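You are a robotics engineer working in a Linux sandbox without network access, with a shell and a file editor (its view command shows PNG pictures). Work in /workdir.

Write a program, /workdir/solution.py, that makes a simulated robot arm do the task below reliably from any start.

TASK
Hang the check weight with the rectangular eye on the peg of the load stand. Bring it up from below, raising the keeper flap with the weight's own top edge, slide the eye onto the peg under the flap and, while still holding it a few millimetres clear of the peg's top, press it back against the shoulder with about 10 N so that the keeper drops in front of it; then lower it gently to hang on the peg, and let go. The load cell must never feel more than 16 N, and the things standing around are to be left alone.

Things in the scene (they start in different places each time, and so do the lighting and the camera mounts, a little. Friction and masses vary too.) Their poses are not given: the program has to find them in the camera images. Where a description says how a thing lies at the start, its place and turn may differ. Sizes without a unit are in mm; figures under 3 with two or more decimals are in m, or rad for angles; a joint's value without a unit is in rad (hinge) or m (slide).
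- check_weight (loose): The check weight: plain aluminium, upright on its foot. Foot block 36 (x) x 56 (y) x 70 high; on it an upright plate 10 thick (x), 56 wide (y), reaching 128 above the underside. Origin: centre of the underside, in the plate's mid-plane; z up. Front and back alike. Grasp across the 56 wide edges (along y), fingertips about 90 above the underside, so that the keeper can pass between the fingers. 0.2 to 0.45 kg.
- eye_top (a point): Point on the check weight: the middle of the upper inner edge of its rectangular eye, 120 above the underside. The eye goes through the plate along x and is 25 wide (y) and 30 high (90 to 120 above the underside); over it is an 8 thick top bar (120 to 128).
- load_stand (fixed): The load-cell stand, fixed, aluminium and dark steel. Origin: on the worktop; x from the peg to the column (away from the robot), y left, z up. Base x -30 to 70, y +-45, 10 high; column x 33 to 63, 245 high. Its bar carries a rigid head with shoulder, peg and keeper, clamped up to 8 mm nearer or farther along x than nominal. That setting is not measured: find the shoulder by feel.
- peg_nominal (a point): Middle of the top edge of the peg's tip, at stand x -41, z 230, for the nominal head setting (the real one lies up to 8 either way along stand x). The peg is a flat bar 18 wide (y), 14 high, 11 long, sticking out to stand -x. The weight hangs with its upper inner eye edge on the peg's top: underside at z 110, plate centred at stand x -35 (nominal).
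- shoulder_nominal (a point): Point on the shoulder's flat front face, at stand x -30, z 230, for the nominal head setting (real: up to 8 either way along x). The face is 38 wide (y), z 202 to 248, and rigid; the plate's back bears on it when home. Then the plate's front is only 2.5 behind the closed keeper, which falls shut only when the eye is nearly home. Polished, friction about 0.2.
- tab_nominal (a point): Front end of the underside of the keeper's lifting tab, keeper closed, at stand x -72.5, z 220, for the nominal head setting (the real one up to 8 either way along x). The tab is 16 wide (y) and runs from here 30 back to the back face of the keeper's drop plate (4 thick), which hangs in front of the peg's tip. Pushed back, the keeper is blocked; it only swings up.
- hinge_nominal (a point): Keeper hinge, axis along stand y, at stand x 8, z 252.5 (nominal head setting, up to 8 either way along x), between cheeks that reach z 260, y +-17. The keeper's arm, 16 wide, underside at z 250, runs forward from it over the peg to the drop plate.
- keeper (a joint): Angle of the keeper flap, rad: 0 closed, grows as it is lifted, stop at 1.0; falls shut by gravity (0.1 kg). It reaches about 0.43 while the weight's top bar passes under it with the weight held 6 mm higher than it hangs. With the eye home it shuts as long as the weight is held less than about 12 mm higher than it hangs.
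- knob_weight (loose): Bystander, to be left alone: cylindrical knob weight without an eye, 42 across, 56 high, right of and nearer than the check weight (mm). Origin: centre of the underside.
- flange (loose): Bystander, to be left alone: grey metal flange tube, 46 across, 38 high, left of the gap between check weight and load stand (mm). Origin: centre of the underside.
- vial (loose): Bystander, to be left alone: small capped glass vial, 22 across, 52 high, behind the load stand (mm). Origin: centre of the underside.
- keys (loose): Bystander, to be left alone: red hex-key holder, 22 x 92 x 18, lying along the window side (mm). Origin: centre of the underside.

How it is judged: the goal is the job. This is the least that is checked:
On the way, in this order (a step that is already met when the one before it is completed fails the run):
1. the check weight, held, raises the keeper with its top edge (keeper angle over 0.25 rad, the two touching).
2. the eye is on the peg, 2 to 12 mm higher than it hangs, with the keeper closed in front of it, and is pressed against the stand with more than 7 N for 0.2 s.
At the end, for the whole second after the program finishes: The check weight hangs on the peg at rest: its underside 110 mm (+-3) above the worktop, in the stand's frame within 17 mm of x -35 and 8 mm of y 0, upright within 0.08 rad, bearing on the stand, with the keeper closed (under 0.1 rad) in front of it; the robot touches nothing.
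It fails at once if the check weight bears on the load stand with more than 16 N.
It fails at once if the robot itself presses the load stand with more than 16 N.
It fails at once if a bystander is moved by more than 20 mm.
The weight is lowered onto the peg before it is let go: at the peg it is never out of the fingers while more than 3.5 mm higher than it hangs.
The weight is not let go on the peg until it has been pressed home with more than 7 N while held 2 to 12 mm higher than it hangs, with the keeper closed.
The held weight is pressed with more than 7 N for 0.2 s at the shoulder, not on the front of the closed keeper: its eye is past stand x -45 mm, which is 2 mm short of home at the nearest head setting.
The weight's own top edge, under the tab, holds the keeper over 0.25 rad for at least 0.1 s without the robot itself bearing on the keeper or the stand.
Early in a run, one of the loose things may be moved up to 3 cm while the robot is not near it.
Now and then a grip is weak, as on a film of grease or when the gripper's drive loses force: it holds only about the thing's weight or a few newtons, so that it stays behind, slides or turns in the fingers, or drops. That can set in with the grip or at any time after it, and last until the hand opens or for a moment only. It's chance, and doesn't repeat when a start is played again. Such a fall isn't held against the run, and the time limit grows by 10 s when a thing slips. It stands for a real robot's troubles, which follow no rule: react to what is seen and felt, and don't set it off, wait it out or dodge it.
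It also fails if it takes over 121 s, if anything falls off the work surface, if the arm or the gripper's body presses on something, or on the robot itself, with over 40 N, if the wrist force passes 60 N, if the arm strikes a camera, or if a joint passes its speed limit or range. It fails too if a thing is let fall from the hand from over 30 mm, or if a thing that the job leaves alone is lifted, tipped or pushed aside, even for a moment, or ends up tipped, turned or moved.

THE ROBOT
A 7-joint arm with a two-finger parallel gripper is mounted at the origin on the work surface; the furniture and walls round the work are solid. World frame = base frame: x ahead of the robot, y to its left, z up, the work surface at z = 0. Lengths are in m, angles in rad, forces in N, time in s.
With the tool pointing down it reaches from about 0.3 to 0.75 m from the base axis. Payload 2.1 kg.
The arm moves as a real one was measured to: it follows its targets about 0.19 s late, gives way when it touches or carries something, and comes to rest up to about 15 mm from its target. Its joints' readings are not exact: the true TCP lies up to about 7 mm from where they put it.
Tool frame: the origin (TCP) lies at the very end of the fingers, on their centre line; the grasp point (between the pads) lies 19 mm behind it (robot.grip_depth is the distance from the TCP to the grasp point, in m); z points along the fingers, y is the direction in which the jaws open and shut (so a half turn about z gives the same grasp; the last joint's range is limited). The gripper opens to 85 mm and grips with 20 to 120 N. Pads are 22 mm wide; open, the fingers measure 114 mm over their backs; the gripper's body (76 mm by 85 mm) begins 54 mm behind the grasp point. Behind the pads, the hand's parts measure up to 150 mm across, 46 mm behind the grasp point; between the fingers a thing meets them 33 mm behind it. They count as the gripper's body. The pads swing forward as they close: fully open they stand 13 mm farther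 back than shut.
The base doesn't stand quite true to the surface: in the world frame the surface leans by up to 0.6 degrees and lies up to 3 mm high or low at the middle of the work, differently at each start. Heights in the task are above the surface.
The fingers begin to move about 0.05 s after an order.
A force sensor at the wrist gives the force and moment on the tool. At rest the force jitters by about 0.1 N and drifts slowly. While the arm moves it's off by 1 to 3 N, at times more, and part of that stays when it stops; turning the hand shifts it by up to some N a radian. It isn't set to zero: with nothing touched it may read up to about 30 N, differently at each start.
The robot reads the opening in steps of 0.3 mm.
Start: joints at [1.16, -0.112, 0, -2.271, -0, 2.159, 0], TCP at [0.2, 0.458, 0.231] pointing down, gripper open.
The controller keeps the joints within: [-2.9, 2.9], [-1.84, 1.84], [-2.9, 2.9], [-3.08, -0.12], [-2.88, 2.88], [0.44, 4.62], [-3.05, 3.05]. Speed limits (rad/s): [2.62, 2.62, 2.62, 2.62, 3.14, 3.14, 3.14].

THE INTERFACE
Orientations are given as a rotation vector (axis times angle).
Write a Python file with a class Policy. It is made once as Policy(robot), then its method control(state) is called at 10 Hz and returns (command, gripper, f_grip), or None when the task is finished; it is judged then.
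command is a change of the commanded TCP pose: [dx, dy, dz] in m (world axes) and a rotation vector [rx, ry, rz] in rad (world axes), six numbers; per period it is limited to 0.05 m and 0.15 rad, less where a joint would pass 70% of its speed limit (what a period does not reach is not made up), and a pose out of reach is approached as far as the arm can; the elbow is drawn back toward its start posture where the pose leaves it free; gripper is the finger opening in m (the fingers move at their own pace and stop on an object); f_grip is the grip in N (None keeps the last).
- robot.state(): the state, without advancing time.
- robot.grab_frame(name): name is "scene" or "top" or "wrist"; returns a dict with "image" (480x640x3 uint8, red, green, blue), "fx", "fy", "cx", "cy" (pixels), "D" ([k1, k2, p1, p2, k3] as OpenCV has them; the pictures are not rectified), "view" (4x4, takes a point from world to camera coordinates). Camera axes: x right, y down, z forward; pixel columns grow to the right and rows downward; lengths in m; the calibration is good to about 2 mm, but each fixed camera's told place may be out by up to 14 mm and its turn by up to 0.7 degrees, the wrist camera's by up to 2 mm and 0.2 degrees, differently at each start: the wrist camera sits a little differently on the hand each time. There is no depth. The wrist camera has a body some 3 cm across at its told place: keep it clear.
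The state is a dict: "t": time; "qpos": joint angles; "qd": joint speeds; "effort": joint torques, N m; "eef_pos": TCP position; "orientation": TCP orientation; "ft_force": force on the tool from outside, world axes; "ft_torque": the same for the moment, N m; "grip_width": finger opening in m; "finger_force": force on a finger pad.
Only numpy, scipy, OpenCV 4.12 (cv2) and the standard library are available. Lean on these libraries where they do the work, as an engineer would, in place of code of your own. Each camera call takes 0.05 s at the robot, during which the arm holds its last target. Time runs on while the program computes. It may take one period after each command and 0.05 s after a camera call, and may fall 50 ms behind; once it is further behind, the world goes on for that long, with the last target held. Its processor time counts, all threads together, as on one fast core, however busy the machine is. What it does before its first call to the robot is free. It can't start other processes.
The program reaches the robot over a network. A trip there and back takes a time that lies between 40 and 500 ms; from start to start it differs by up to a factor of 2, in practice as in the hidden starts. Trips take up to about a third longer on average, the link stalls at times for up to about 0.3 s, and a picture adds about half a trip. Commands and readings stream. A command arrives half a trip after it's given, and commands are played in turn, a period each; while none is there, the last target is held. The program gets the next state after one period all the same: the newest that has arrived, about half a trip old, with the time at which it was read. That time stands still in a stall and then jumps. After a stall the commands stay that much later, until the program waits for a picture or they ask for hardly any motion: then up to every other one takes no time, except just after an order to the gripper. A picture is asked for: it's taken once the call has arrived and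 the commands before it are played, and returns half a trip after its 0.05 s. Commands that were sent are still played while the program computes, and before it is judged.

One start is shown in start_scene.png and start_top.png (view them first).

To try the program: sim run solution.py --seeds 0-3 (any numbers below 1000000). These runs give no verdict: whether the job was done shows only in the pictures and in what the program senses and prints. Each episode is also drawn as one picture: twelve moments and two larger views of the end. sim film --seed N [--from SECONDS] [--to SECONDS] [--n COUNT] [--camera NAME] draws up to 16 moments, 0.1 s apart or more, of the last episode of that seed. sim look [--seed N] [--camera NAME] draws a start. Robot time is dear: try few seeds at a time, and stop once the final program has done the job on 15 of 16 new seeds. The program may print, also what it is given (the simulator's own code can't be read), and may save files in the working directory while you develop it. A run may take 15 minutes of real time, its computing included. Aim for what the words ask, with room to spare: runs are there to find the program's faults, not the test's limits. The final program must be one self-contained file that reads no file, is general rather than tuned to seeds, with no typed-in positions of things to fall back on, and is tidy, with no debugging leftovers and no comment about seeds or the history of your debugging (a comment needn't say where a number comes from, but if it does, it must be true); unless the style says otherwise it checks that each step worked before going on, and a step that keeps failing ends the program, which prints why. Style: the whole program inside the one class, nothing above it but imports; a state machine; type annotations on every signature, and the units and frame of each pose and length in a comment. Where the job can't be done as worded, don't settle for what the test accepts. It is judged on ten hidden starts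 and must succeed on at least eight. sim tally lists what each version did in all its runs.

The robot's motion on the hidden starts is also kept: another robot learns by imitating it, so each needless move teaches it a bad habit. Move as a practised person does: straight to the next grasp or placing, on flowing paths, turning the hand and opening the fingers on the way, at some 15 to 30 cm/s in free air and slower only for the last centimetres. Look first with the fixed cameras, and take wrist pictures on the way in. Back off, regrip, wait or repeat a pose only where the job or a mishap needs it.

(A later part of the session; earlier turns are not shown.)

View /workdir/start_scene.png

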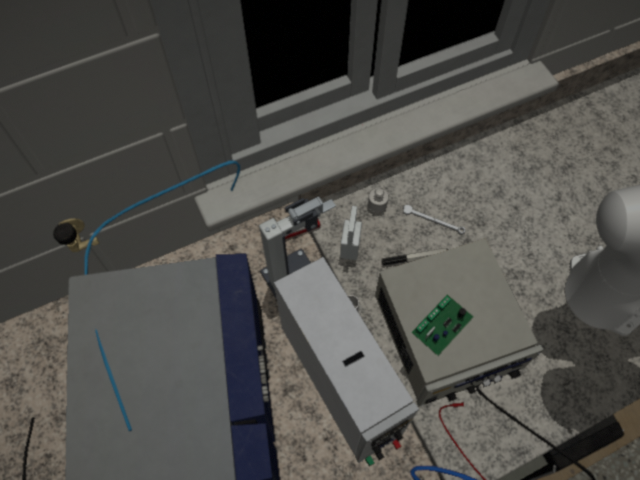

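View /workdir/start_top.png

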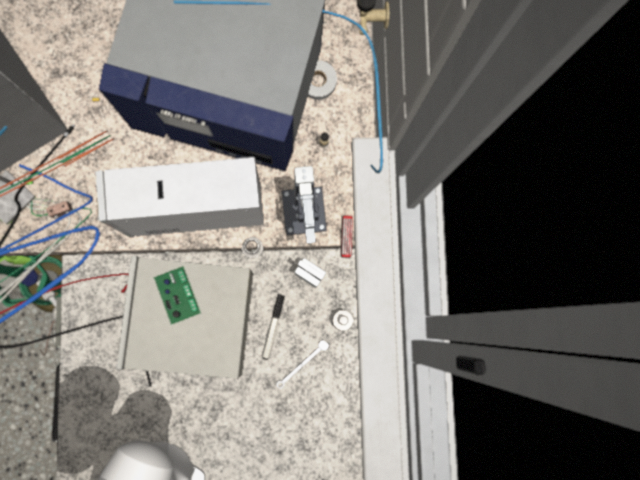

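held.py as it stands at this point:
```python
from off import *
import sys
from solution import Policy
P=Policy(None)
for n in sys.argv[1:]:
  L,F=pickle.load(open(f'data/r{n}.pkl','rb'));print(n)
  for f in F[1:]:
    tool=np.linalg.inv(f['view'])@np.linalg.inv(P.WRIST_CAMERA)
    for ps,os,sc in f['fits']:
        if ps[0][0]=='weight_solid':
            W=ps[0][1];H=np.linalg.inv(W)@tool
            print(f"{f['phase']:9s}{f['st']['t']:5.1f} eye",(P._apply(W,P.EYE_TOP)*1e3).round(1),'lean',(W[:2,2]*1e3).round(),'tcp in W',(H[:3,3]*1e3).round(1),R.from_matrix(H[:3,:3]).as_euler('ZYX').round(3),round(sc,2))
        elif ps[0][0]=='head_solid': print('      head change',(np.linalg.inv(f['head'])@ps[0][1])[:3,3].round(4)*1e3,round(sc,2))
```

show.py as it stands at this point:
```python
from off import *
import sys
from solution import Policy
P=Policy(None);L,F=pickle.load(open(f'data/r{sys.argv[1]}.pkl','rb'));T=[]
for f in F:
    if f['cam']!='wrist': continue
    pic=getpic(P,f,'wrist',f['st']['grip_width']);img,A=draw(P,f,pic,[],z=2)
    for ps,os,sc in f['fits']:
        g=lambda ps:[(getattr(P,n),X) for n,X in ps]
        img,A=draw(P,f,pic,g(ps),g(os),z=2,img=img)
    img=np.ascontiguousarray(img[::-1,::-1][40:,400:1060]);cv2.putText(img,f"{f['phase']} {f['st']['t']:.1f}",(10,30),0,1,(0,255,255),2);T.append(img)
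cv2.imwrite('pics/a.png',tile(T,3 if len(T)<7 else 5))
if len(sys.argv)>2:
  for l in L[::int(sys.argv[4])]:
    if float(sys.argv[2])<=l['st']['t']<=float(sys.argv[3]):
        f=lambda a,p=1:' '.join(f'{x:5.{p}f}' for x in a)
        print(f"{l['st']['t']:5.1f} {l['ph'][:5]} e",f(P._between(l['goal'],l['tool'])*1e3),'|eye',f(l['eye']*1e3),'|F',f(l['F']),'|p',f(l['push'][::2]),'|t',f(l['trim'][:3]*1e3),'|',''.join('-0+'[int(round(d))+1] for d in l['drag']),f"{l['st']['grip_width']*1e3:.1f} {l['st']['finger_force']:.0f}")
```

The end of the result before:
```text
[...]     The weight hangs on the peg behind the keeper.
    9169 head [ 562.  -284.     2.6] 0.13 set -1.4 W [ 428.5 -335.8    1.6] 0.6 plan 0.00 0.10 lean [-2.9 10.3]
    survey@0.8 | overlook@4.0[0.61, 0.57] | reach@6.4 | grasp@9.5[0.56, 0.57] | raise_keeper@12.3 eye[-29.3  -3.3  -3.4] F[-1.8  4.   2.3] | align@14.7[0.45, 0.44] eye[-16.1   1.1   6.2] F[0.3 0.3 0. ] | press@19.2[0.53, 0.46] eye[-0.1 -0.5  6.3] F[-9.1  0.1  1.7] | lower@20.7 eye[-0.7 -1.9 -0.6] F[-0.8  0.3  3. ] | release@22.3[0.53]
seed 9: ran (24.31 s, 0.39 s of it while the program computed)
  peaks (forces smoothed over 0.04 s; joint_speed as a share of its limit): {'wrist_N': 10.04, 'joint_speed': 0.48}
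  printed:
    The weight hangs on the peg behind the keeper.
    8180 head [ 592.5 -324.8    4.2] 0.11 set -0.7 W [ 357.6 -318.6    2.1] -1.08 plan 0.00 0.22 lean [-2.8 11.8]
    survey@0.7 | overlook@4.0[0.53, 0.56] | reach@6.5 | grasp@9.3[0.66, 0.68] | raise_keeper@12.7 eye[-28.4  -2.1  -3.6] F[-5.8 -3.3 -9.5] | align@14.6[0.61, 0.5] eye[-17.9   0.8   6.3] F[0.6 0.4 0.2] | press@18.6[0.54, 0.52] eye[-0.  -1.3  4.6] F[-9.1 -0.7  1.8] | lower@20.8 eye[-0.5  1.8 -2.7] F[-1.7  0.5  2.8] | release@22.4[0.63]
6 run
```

```bash
cd /workdir; python3 held.py 2662 2311; python3 show.py 2662 9 14.2 2;python3 show.py 2662 22 32 3; python3 show.py 2311 14 21 3; cp pics/a.png pics/b.png; python3 show.py 2662
```

View /workdir/pics/a.png

```text
2662
overlook   3.9 eye [ 382.2 -304.4  122.2] lean [1. 7.] tcp in W [ 27.9  36.1 355. ] [-0.274 -0.161 -3.133] 0.52
grasp      6.2 eye [ 379.8 -298.2  123. ] lean [0. 6.] tcp in W [ -6.9  -0.8 144.7] [-0.01  -0.224 -3.135] 0.61
grasp      9.1 eye [ 382.8 -302.2  122.4] lean [1. 7.] tcp in W [ 6.2  0.9 95.5] [ 0.011 -0.228 -3.138] 0.52
align     13.1 eye [ 533.4 -280.7  243.2] lean [-26.   7.] tcp in W [ 6.3  0.6 97. ] [ 0.01  -0.2   -3.139] 0.53
grasp     19.0 eye [ 379.3 -301.8  122.3] lean [-0.  6.] tcp in W [  1.8  -7.4 144.4] [-0.027 -0.23   3.137] 0.63
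grasp     22.0 eye [ 383.8 -304.5  120.9] lean [-0.  6.] tcp in W [ 3.6  1.3 94.7] [ 0.024 -0.22  -3.137] 0.51
align     26.0 eye [ 535.6 -280.2  247.6] lean [-15.  16.] tcp in W [ 4.   1.1 94.4] [ 0.024 -0.214 -3.139] 0.47
      head change [-2.1 -0.5 -0. ] 0.22
align     31.5 eye [ 527.  -282.1  240.5] lean [-11.   3.] tcp in W [ 4.7  1.1 93.6] [ 0.024 -0.215 -3.138] 0.48
      head change [ 1.   0.1 -0. ] 0.28
align     36.8 eye [ 527.8 -283.6  238.7] lean [-3.  8.] tcp in W [ 3.8  1.3 94.7] [ 0.023 -0.219 -3.137] 0.46
      head change [ 0.7 -0.1 -0. ] 0.24
align     43.0 eye [ 537.7 -283.3  236.6] lean [-6.  2.] tcp in W [ 4.3  1.2 94.7] [ 0.024 -0.202 -3.139] 0.44
      head change [ 0.3 -0.6  0. ] 0.29
align     49.2 eye [ 538.5 -286.9  237.4] lean [-0.  4.] tcp in W [ 3.5  1.4 94.8] [ 0.024 -0.212 -3.139] 0.47
      head change [ 1.1 -0.1  0. ] 0.22
2311
overlook   4.0 eye [ 457.7 -326.3  122.6] lean [ 2. 16.] tcp in W [-63.9  32.  356.1] [-0.085 -0.163 -3.122] 0.59
grasp      6.2 eye [ 455.8 -320.8  126. ] lean [ 2. 15.] tcp in W [ -8.8   2.4 146.9] [-0.001 -0.222 -3.141] 0.69
grasp      8.4 eye [ 457.  -320.4  125.6] lean [ 2. 15.] tcp in W [ 5.3 -0.6 91.1] [ 0.003 -0.226 -3.138] 0.59
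align     11.5 eye [ 521.1 -316.   242.2] lean [ 0. 15.] tcp in W [ 4.4 -0.2 92.3] [ 0.003 -0.225 -3.138] 0.58
      head change [ 3.7 -2.4 -0. ] 0.46
press     17.4 eye [ 549.5 -317.9  241. ] lean [ 4. 19.] tcp in W [ 6.2 -0.1 93.1] [ 0.002 -0.227 -3.139] 0.62
      head change [-2.6 -0.1 -2.2] 0.56
release   21.0 eye [ 547.1 -322.2  234.9] lean [ 1. 18.] tcp in W [ -4.1   5.8 165.9] [ 0.001 -0.234 -3.129] 0.61
  9.1 grasp e   4.2  -2.3   2.6   3.6  -4.7   5.6 |eye -173.2 -32.6 -110.5 |F   1.9  -6.4   2.2 |p   0.0   0.0 |t  -0.8  -2.0   2.4 | --+--0+ 59.1 1
  9.8 raise e   3.2  -1.9  -4.4   5.1  -4.0   3.7 |eye -171.8 -33.0 -111.5 |F   3.5  -8.2   2.0 |p   0.0   3.2 |t  -1.4  -1.8   2.1 | --00--+ 55.3 51
 10.0 raise e  -0.7  -1.0 -23.8   2.4  -1.2  22.2 |eye -171.8 -33.0 -111.5 |F   3.5  -8.1   2.0 |p   0.0   3.2 |t  -2.2  -1.2   2.3 | 0--+--+ 55.3 51
 10.2 raise e -10.6  -1.0 -52.0  -0.2   0.2 109.5 |eye -173.0 -32.4 -111.4 |F   3.1  -7.8  -1.6 |p   0.0   3.2 |t  -2.7  -0.9   2.8 | 0-++--+ 55.3 51
 10.4 raise e -35.7  -3.6 -71.7   1.8   7.5 222.1 |eye -176.6 -32.9 -110.1 |F   2.6  -8.0  -3.8 |p   0.0   3.2 |t  -2.4  -0.8   2.8 | +-++--+ 55.3 50
 10.6 raise e -68.3  -6.8 -66.8   8.0  11.9 293.6 |eye -175.8 -33.4 -98.6 |F   1.6  -8.1  -3.4 |p   0.0   3.2 |t  -1.9  -0.7   2.7 | ++++-++ 55.3 50
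 10.8 raise e -89.3  -8.3 -47.5   9.2   8.5 300.9 |eye -167.6 -31.7 -76.5 |F   1.1  -8.4  -3.6 |p   0.0   3.2 |t  -1.8  -0.7   2.8 | ++++-++ 55.3 50
 11.0 raise e -86.3  -4.4 -16.9   3.5  -2.3 210.9 |eye -148.1 -24.5 -45.0 |F   2.7  -7.4  -2.0 |p   0.0   3.2 |t  -2.1  -0.9   3.1 | 0+++-++ 55.3 50
 11.2 raise e -71.3   2.0  -5.4  -4.7   2.7 114.5 |eye -122.0 -14.5 -33.5 |F   1.2  -8.0  -2.8 |p   0.0   3.2 |t  -2.1  -1.6   3.1 | -++++-+ 55.3 50
 11.4 raise e -63.5   4.7  -4.7  -4.6   6.9  65.5 |eye -103.2  -9.4 -32.3 |F   2.1  -7.4  -3.9 |p   0.0   3.2 |t  -1.1  -2.8   3.3 | -++++-+ 55.3 50
 11.6 raise e -39.1   2.8  -9.2  -4.2   5.7  12.3 |eye -72.3  -7.1 -32.9 |F   2.5  -7.9  -3.1 |p   0.0   3.2 |t   0.3  -3.7   4.3 | -+++--+ 55.3 50
 11.8 raise e -30.1  -2.9 -17.0  -4.7   1.6   3.0 |eye -61.3 -10.2 -33.5 |F   2.7  -8.7  -3.6 |p   0.0   3.2 |t   0.6  -3.3   5.4 | 0-++--+ 55.3 50
 12.0 raise e -28.3  -5.3 -24.4   0.1   5.7   0.9 |eye -58.3 -10.9 -33.1 |F   1.8  -8.1  -4.0 |p   0.0   3.2 |t   3.3  -2.6   6.5 | +-++--+ 55.3 50
 12.2 raise e -20.7  -7.5 -29.5   3.4   4.6  -1.0 |eye -49.7 -10.9 -30.4 |F   2.9  -8.3  -3.2 |p   0.0   3.2 |t   6.4  -2.0   7.0 | +-++--+ 55.3 50
 12.4 raise e -10.5  -9.5 -32.0   4.6   4.3  -1.5 |eye -38.7 -10.7 -27.1 |F   2.3  -8.9  -4.2 |p   0.0   3.2 |t   7.6  -1.0   8.4 | 0-++--+ 55.0 50
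 12.6 raise e  -4.8  -9.0 -26.5   0.5   1.2  -0.9 |eye -32.8  -9.3 -19.6 |F   2.6  -9.0  -3.4 |p   0.0   3.2 |t   6.8  -0.1   9.9 | 0-++--+ 55.0 51
 12.8 raise e  -2.7  -8.8 -19.2  -0.3   4.9   0.7 |eye -30.7  -8.9 -12.3 |F   0.7  -9.3  -4.2 |p   0.0   3.2 |t   6.3   1.5  11.4 | --+0--+ 55.0 49
 13.0 raise e   2.0  -3.1 -11.5   3.8   5.6   1.5 |eye -26.5  -2.9  -4.5 |F   2.0  -8.6  -4.5 |p   0.0   3.2 |t   5.9   1.7  13.2 | --+---+ 55.0 49
 14.0 set_d e   6.3   1.6   7.8   0.8  -2.5  -0.4 |eye -23.8   2.2  11.9 |F   2.2  -8.5  -4.3 |p   0.0   3.2 |t   3.4   0.1  10.5 | -0+--+0 55.0 49
 14.2 set_d e   7.1   2.9  14.0   0.5  -7.6  -0.2 |eye -23.8   2.2  12.0 |F   2.4  -8.6  -4.3 |p   0.0   3.2 |t   1.3  -0.5   6.4 | -+0--+- 55.0 49
 22.6 raise e   1.8  -0.0  -1.1   2.7  -0.6   1.2 |eye -173.4 -33.6 -111.5 |F   3.5  -8.6   1.2 |p   0.0   3.2 |t   1.2  -0.6   3.1 | --+0--+ 55.3 51
 22.9 raise e  -3.2   0.9 -26.2  -0.5  -1.2  27.3 |eye -173.8 -33.3 -111.5 |F   3.7  -8.4   1.1 |p   0.0   3.2 |t   0.8  -0.7   3.0 | 0--+--+ 55.3 51
 23.2 raise e -23.1  -1.0 -65.8  -0.7  -1.6 181.8 |eye -174.7 -32.2 -111.1 |F   2.6  -7.4  -3.7 |p   0.0   3.2 |t   0.5  -0.8   3.1 | +-++--+ 55.3 50
 23.5 raise e -65.9  -7.7 -62.3   9.7   2.5 299.8 |eye -170.8 -33.5 -93.9 |F   2.7  -8.3  -4.5 |p   0.0   3.2 |t   0.5  -1.1   3.2 | ++++-++ 55.3 50
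 23.8 raise e -86.5  -9.0 -24.9   7.0  -4.0 251.4 |eye -153.7 -29.6 -53.3 |F   2.1  -7.6  -3.7 |p   0.0   3.2 |t   0.0  -1.0   3.4 | ++++-++ 55.3 50
 24.1 raise e -67.3  -0.1  -4.6  -4.6   4.4 103.0 |eye -116.9 -15.8 -32.7 |F   2.2  -8.7  -3.4 |p   0.0   3.2 |t   0.2  -1.6   3.4 | ++++-0+ 55.3 50
 24.4 raise e -41.6   4.4  -6.0  -2.9   7.7  21.9 |eye -77.0  -6.5 -31.8 |F   3.1  -8.4  -3.3 |p   0.0   3.2 |t   0.3  -3.4   4.0 | ++0+--+ 55.3 50
 24.7 raise e -23.0  -0.8 -16.1  -0.9   0.2   5.6 |eye -54.5  -7.5 -31.9 |F   2.2  -8.8  -3.6 |p   0.0   3.2 |t   0.2  -3.9   5.4 | +--+--+ 55.3 50
 25.0 raise e -17.9  -3.7 -27.3   6.6  18.9  15.3 |eye -47.2  -7.6 -31.4 |F  -4.2  -9.5  -4.1 |p   0.0   3.2 |t   2.3  -3.9   6.3 | +-0+--+ 55.3 50
 25.3 raise e -19.2  -6.5 -32.5   6.3  28.3  18.8 |eye -46.9  -8.6 -27.1 |F  -5.4  -9.8  -5.1 |p   0.0   3.2 |t   7.0  -3.5   8.6 | +-++--+ 55.3 50
 25.6 raise e -19.4  -6.5 -21.2   3.7  32.5  19.6 |eye -46.8  -8.3 -14.1 |F  -6.8 -10.6  -5.3 |p   0.0   3.2 |t  10.0  -2.1  10.5 | +-0++++ 55.3 50
 25.9 raise e -15.7  -0.8 -10.3  10.7  34.5   0.3 |eye -43.7  -2.4  -3.2 |F   1.2  -8.3  -5.1 |p   0.0   3.2 |t  14.3  -2.4  12.7 | +--++++ 55.3 50
 26.8 align e   3.7   1.2   8.9 -12.1 -12.9  -6.4 |eye -20.0   2.1  15.8 |F  -0.0   0.1  -0.2 |p   0.0   3.2 |t   7.0  -3.3   5.6 | ++-++-0 55.3 50
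 27.1 align e  -0.4   1.8   8.9 -12.1 -13.1  -6.6 |eye -19.9   2.0  15.8 |F  -0.0  -0.0  -0.1 |p   0.0   3.2 |t   5.7  -3.1   2.7 | ++-++-- 55.3 50
 27.4 press e  -4.5  -0.0  -0.5  -2.2  -1.5 -13.6 |eye -21.5  -0.3   6.5 |F  -0.0  -0.2  -0.4 |p   0.0   3.2 |t   8.9  -3.2   4.9 | ++-++-- 55.3 50
 27.7 press e  -6.2  -1.5  -5.1   1.8   3.3 -11.8 |eye -18.1  -2.0   1.9 |F  -2.8   0.1   0.3 |p   0.0   3.2 |t   7.1  -2.0   7.3 | ++-+0-0 55.3 50
 28.0 press e -11.1  -1.1  -5.2   5.3   9.6  -7.9 |eye -18.0  -2.2   1.8 |F  -3.8  -0.3  -0.7 |p   0.0   3.2 |t   7.4  -1.3   8.4 | ++-+0-+ 55.3 50
 28.3 press e -15.8  -0.2  -4.7   7.8  13.7  -6.5 |eye -18.0  -1.9   2.3 |F  -5.4  -0.5  -0.8 |p   0.0   3.2 |t   8.0  -0.9  10.2 | ++-+--+ 55.3 50
 28.6 press e -18.3   0.5  -4.4  10.6  18.3  -5.1 |eye -17.8  -1.4   2.6 |F  -8.6  -1.1  -0.8 |p   0.0   3.2 |t   7.5  -0.5  11.6 | +0-00++ 55.3 50
 28.9 press e -15.4   0.3  -4.4  12.6  24.1  -3.1 |eye -17.7  -1.4   2.7 |F -11.2  -1.0  -0.8 |p   0.0   3.2 |t   7.7  -0.1  13.0 | +---++- 55.3 50
 29.2 press e  -4.5  -0.8  -4.4  11.1  25.2  -1.5 |eye -17.7  -1.4   2.7 |F -11.9  -1.1  -0.2 |p   0.0   3.2 |t   7.8   0.4  14.8 | ----++- 55.3 50
 29.5 press e   6.8  -2.0  -4.2   4.9  17.2  -1.3 |eye -17.8  -1.4   2.8 |F  -8.3  -0.4  -1.4 |p   0.0   3.2 |t   7.8   0.8  15.9 | ----++- 55.3 50
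 29.8 press e  11.1  -1.7  -0.1  -5.1  -5.5   0.3 |eye -17.9  -0.5   6.9 |F  -2.9  -0.0  -0.8 |p   0.0   3.2 |t   7.8   0.9  16.0 | ----++- 55.3 50
 30.1 press e  10.0  -0.5   7.8 -12.7 -30.1   0.5 |eye -19.8   0.7  14.7 |F  -0.0   0.1   0.0 |p   0.0   3.2 |t   7.0   0.8  12.6 | 0+-+0-0 55.3 50
 30.4 press e   4.5   0.3   8.8 -13.0 -30.3  -0.0 |eye -25.4   0.9  15.7 |F  -0.7  -0.0  -0.3 |p   0.0   3.2 |t   4.5   0.6   8.5 | ++-+--+ 55.3 50
 30.7 press e   3.7   2.0   7.1  -8.7 -23.8   2.2 |eye -26.1   2.5  14.0 |F  -0.2   0.4   0.0 |p   0.0   3.2 |t   3.6  -0.2   6.7 | ++-+--+ 55.3 50
 31.0 press e   3.3   3.6   2.0  -3.6 -15.5   4.2 |eye -26.4   3.9   9.0 |F  -0.0  -0.1  -0.5 |p   0.0   3.2 |t   2.4  -2.2   6.8 | ++-+--+ 55.3 50
 31.3 press e   2.2   3.2  -0.2   0.5  -9.3   3.0 |eye -27.3   3.4   6.8 |F  -0.0  -0.0  -0.1 |p   0.0   3.2 |t   1.5  -3.1   7.2 | ++-+--+ 55.3 50
 14.3 press e  -8.4   0.4   1.8  -0.7  -3.8   0.1 |eye  -9.1   0.1   8.8 |F   1.6  -0.1   0.3 |p   0.0   3.2 |t  -0.2  -3.5   3.4 | -+++--+ 55.3 49
 14.6 press e  -4.7   0.2   2.0  -0.5  -2.4   0.2 |eye  -4.8   0.0   9.0 |F   0.3  -0.1   0.9 |p   2.0   3.2 |t  -0.2  -3.7   2.6 | -+++--+ 55.3 49
 14.9 press e  -3.5  -0.4   1.2   0.7   3.3  -0.1 |eye  -3.4  -0.5   8.2 |F  -2.0   0.0   1.5 |p   5.0   3.2 |t  -0.2  -3.3   3.4 | -+++--+ 55.3 49
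 15.2 press e  -3.5  -0.7   0.1   0.7   6.8   0.4 |eye  -3.2  -0.9   7.1 |F  -3.3   0.2   1.4 |p   8.0   3.2 |t  -0.2  -2.9   3.1 | -0+--++ 55.3 49
 15.4 press e  -3.3  -0.5   0.1  -0.5   7.7   0.8 |eye  -3.0  -0.6   7.1 |F  -4.4  -0.7   0.9 |p   9.9   3.2 |t  -0.2  -2.8   3.0 | -0+-0+0 55.3 49
 15.8 press e  -1.9   0.4   0.3  -2.2   4.8   2.2 |eye  -1.8   0.4   7.3 |F  -7.3   0.2   2.3 |p  11.4   3.2 |t  -0.2  -3.1   3.2 | --+-++0 55.3 49
 16.1 press e  -1.8   0.5  -0.8  -3.5   2.5   1.9 |eye  -1.7   0.5   6.2 |F  -8.0   0.1   2.1 |p  11.6   3.2 |t  -0.2  -3.2   3.1 | --+-++0 55.3 49
 16.4 press e  -1.8   0.4  -0.9  -3.1   1.9   1.7 |eye  -1.7   0.5   6.2 |F  -8.4   0.4   2.0 |p  12.2   3.2 |t  -0.2  -3.3   3.1 | --+-++0 55.3 49
 16.6 press e  -1.8   0.4  -0.9  -2.8   1.6   1.6 |eye  -1.7   0.5   6.1 |F  -8.1   0.3   1.7 |p  13.6   3.2 |t  -0.2  -3.5   3.1 | --+-++- 55.3 49
 16.9 press e  -1.7   0.4  -0.9  -2.6   1.4   1.6 |eye  -1.7   0.5   6.2 |F  -8.5   0.3   1.6 |p  14.2   3.2 |t  -0.2  -3.6   3.1 | --+-++- 55.3 49
 17.3 press e  -1.7   0.5  -0.8  -2.5   1.3   1.6 |eye  -1.7   0.5   6.2 |F  -9.0   0.1   1.3 |p  14.4   3.2 |t  -0.2  -3.8   3.1 | --+-++- 55.3 49
 18.1 lower e  -1.5   0.4   0.2  -2.0   1.1   1.6 |eye  -0.0   0.1   6.4 |F  -8.6  -0.1   0.9 |p  13.0   3.2 |t  -0.2  -4.0   3.3 | -0+-++- 55.3 49
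 18.4 lower e  -0.9   0.2   3.2  -1.8   1.5   1.9 |eye  -0.1  -0.0   6.3 |F  -9.0   0.3   0.1 |p   8.5   3.2 |t  -0.2  -4.1   3.2 | -++-++- 54.1 126
 18.7 lower e  -0.5  -0.0   5.9  -2.1   1.3   1.7 |eye  -0.3  -0.2   5.9 |F  -6.1   0.5   1.8 |p   4.0   3.2 |t  -0.2  -4.0   3.2 | -++-++- 54.1 126
 19.0 lower e  -0.6  -1.4   3.8  -3.5  -0.7  -1.3 |eye  -0.5  -1.4   2.7 |F  -3.2   0.2   1.6 |p   2.5   2.5 |t  -0.2  -3.5   3.2 | -++-++- 54.1 126
 19.3 lower e  -0.9  -2.6   0.9  -2.4  -3.8  -6.9 |eye  -0.9  -2.6  -0.2 |F  -1.6   0.9   3.6 |p   2.5   1.4 |t  -0.2  -2.2   3.2 | -++-+0- 54.1 126
 19.6 relea e  -0.9  -2.6   0.9  -2.0  -4.1  -7.2 |eye  -0.9  -2.6  -0.2 |F  -1.6   0.5   3.2 |p   0.0   0.0 |t   0.5  -1.3   2.7 | -++0+-- 54.1 126
 19.9 relea e  -0.2  -2.1  -1.4  -1.4  -3.7  -6.2 |eye  -0.6  -2.0  -0.6 |F   0.6   0.0   3.3 |p   0.0   0.0 |t   0.6  -0.7   2.5 | --+00-- 72.0 0
 20.1 relea e   3.7  -2.1 -20.1  -0.4  -2.2  -6.0 |eye  -0.7  -1.7  -1.7 |F   0.6   0.3   3.3 |p   0.0   0.0 |t   0.9  -0.0   3.1 | --0+--0 72.0 0
 20.5 relea e  11.4  -1.9 -49.3  -0.2  -2.9  -4.2 |eye  -0.3  -0.8   0.7 |F   0.3   0.1   3.3 |p   0.0   0.0 |t   0.9   0.1   3.1 | ---+--+ 72.0 0
 20.8 relea e  16.5  -0.9 -62.6   2.2  -3.3  -0.9 |eye  -1.1   0.4  12.9 |F   0.5  -0.1   2.4 |p   0.0   0.0 |t   0.4   0.0   2.8 | ---+--+ 72.0 0
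```

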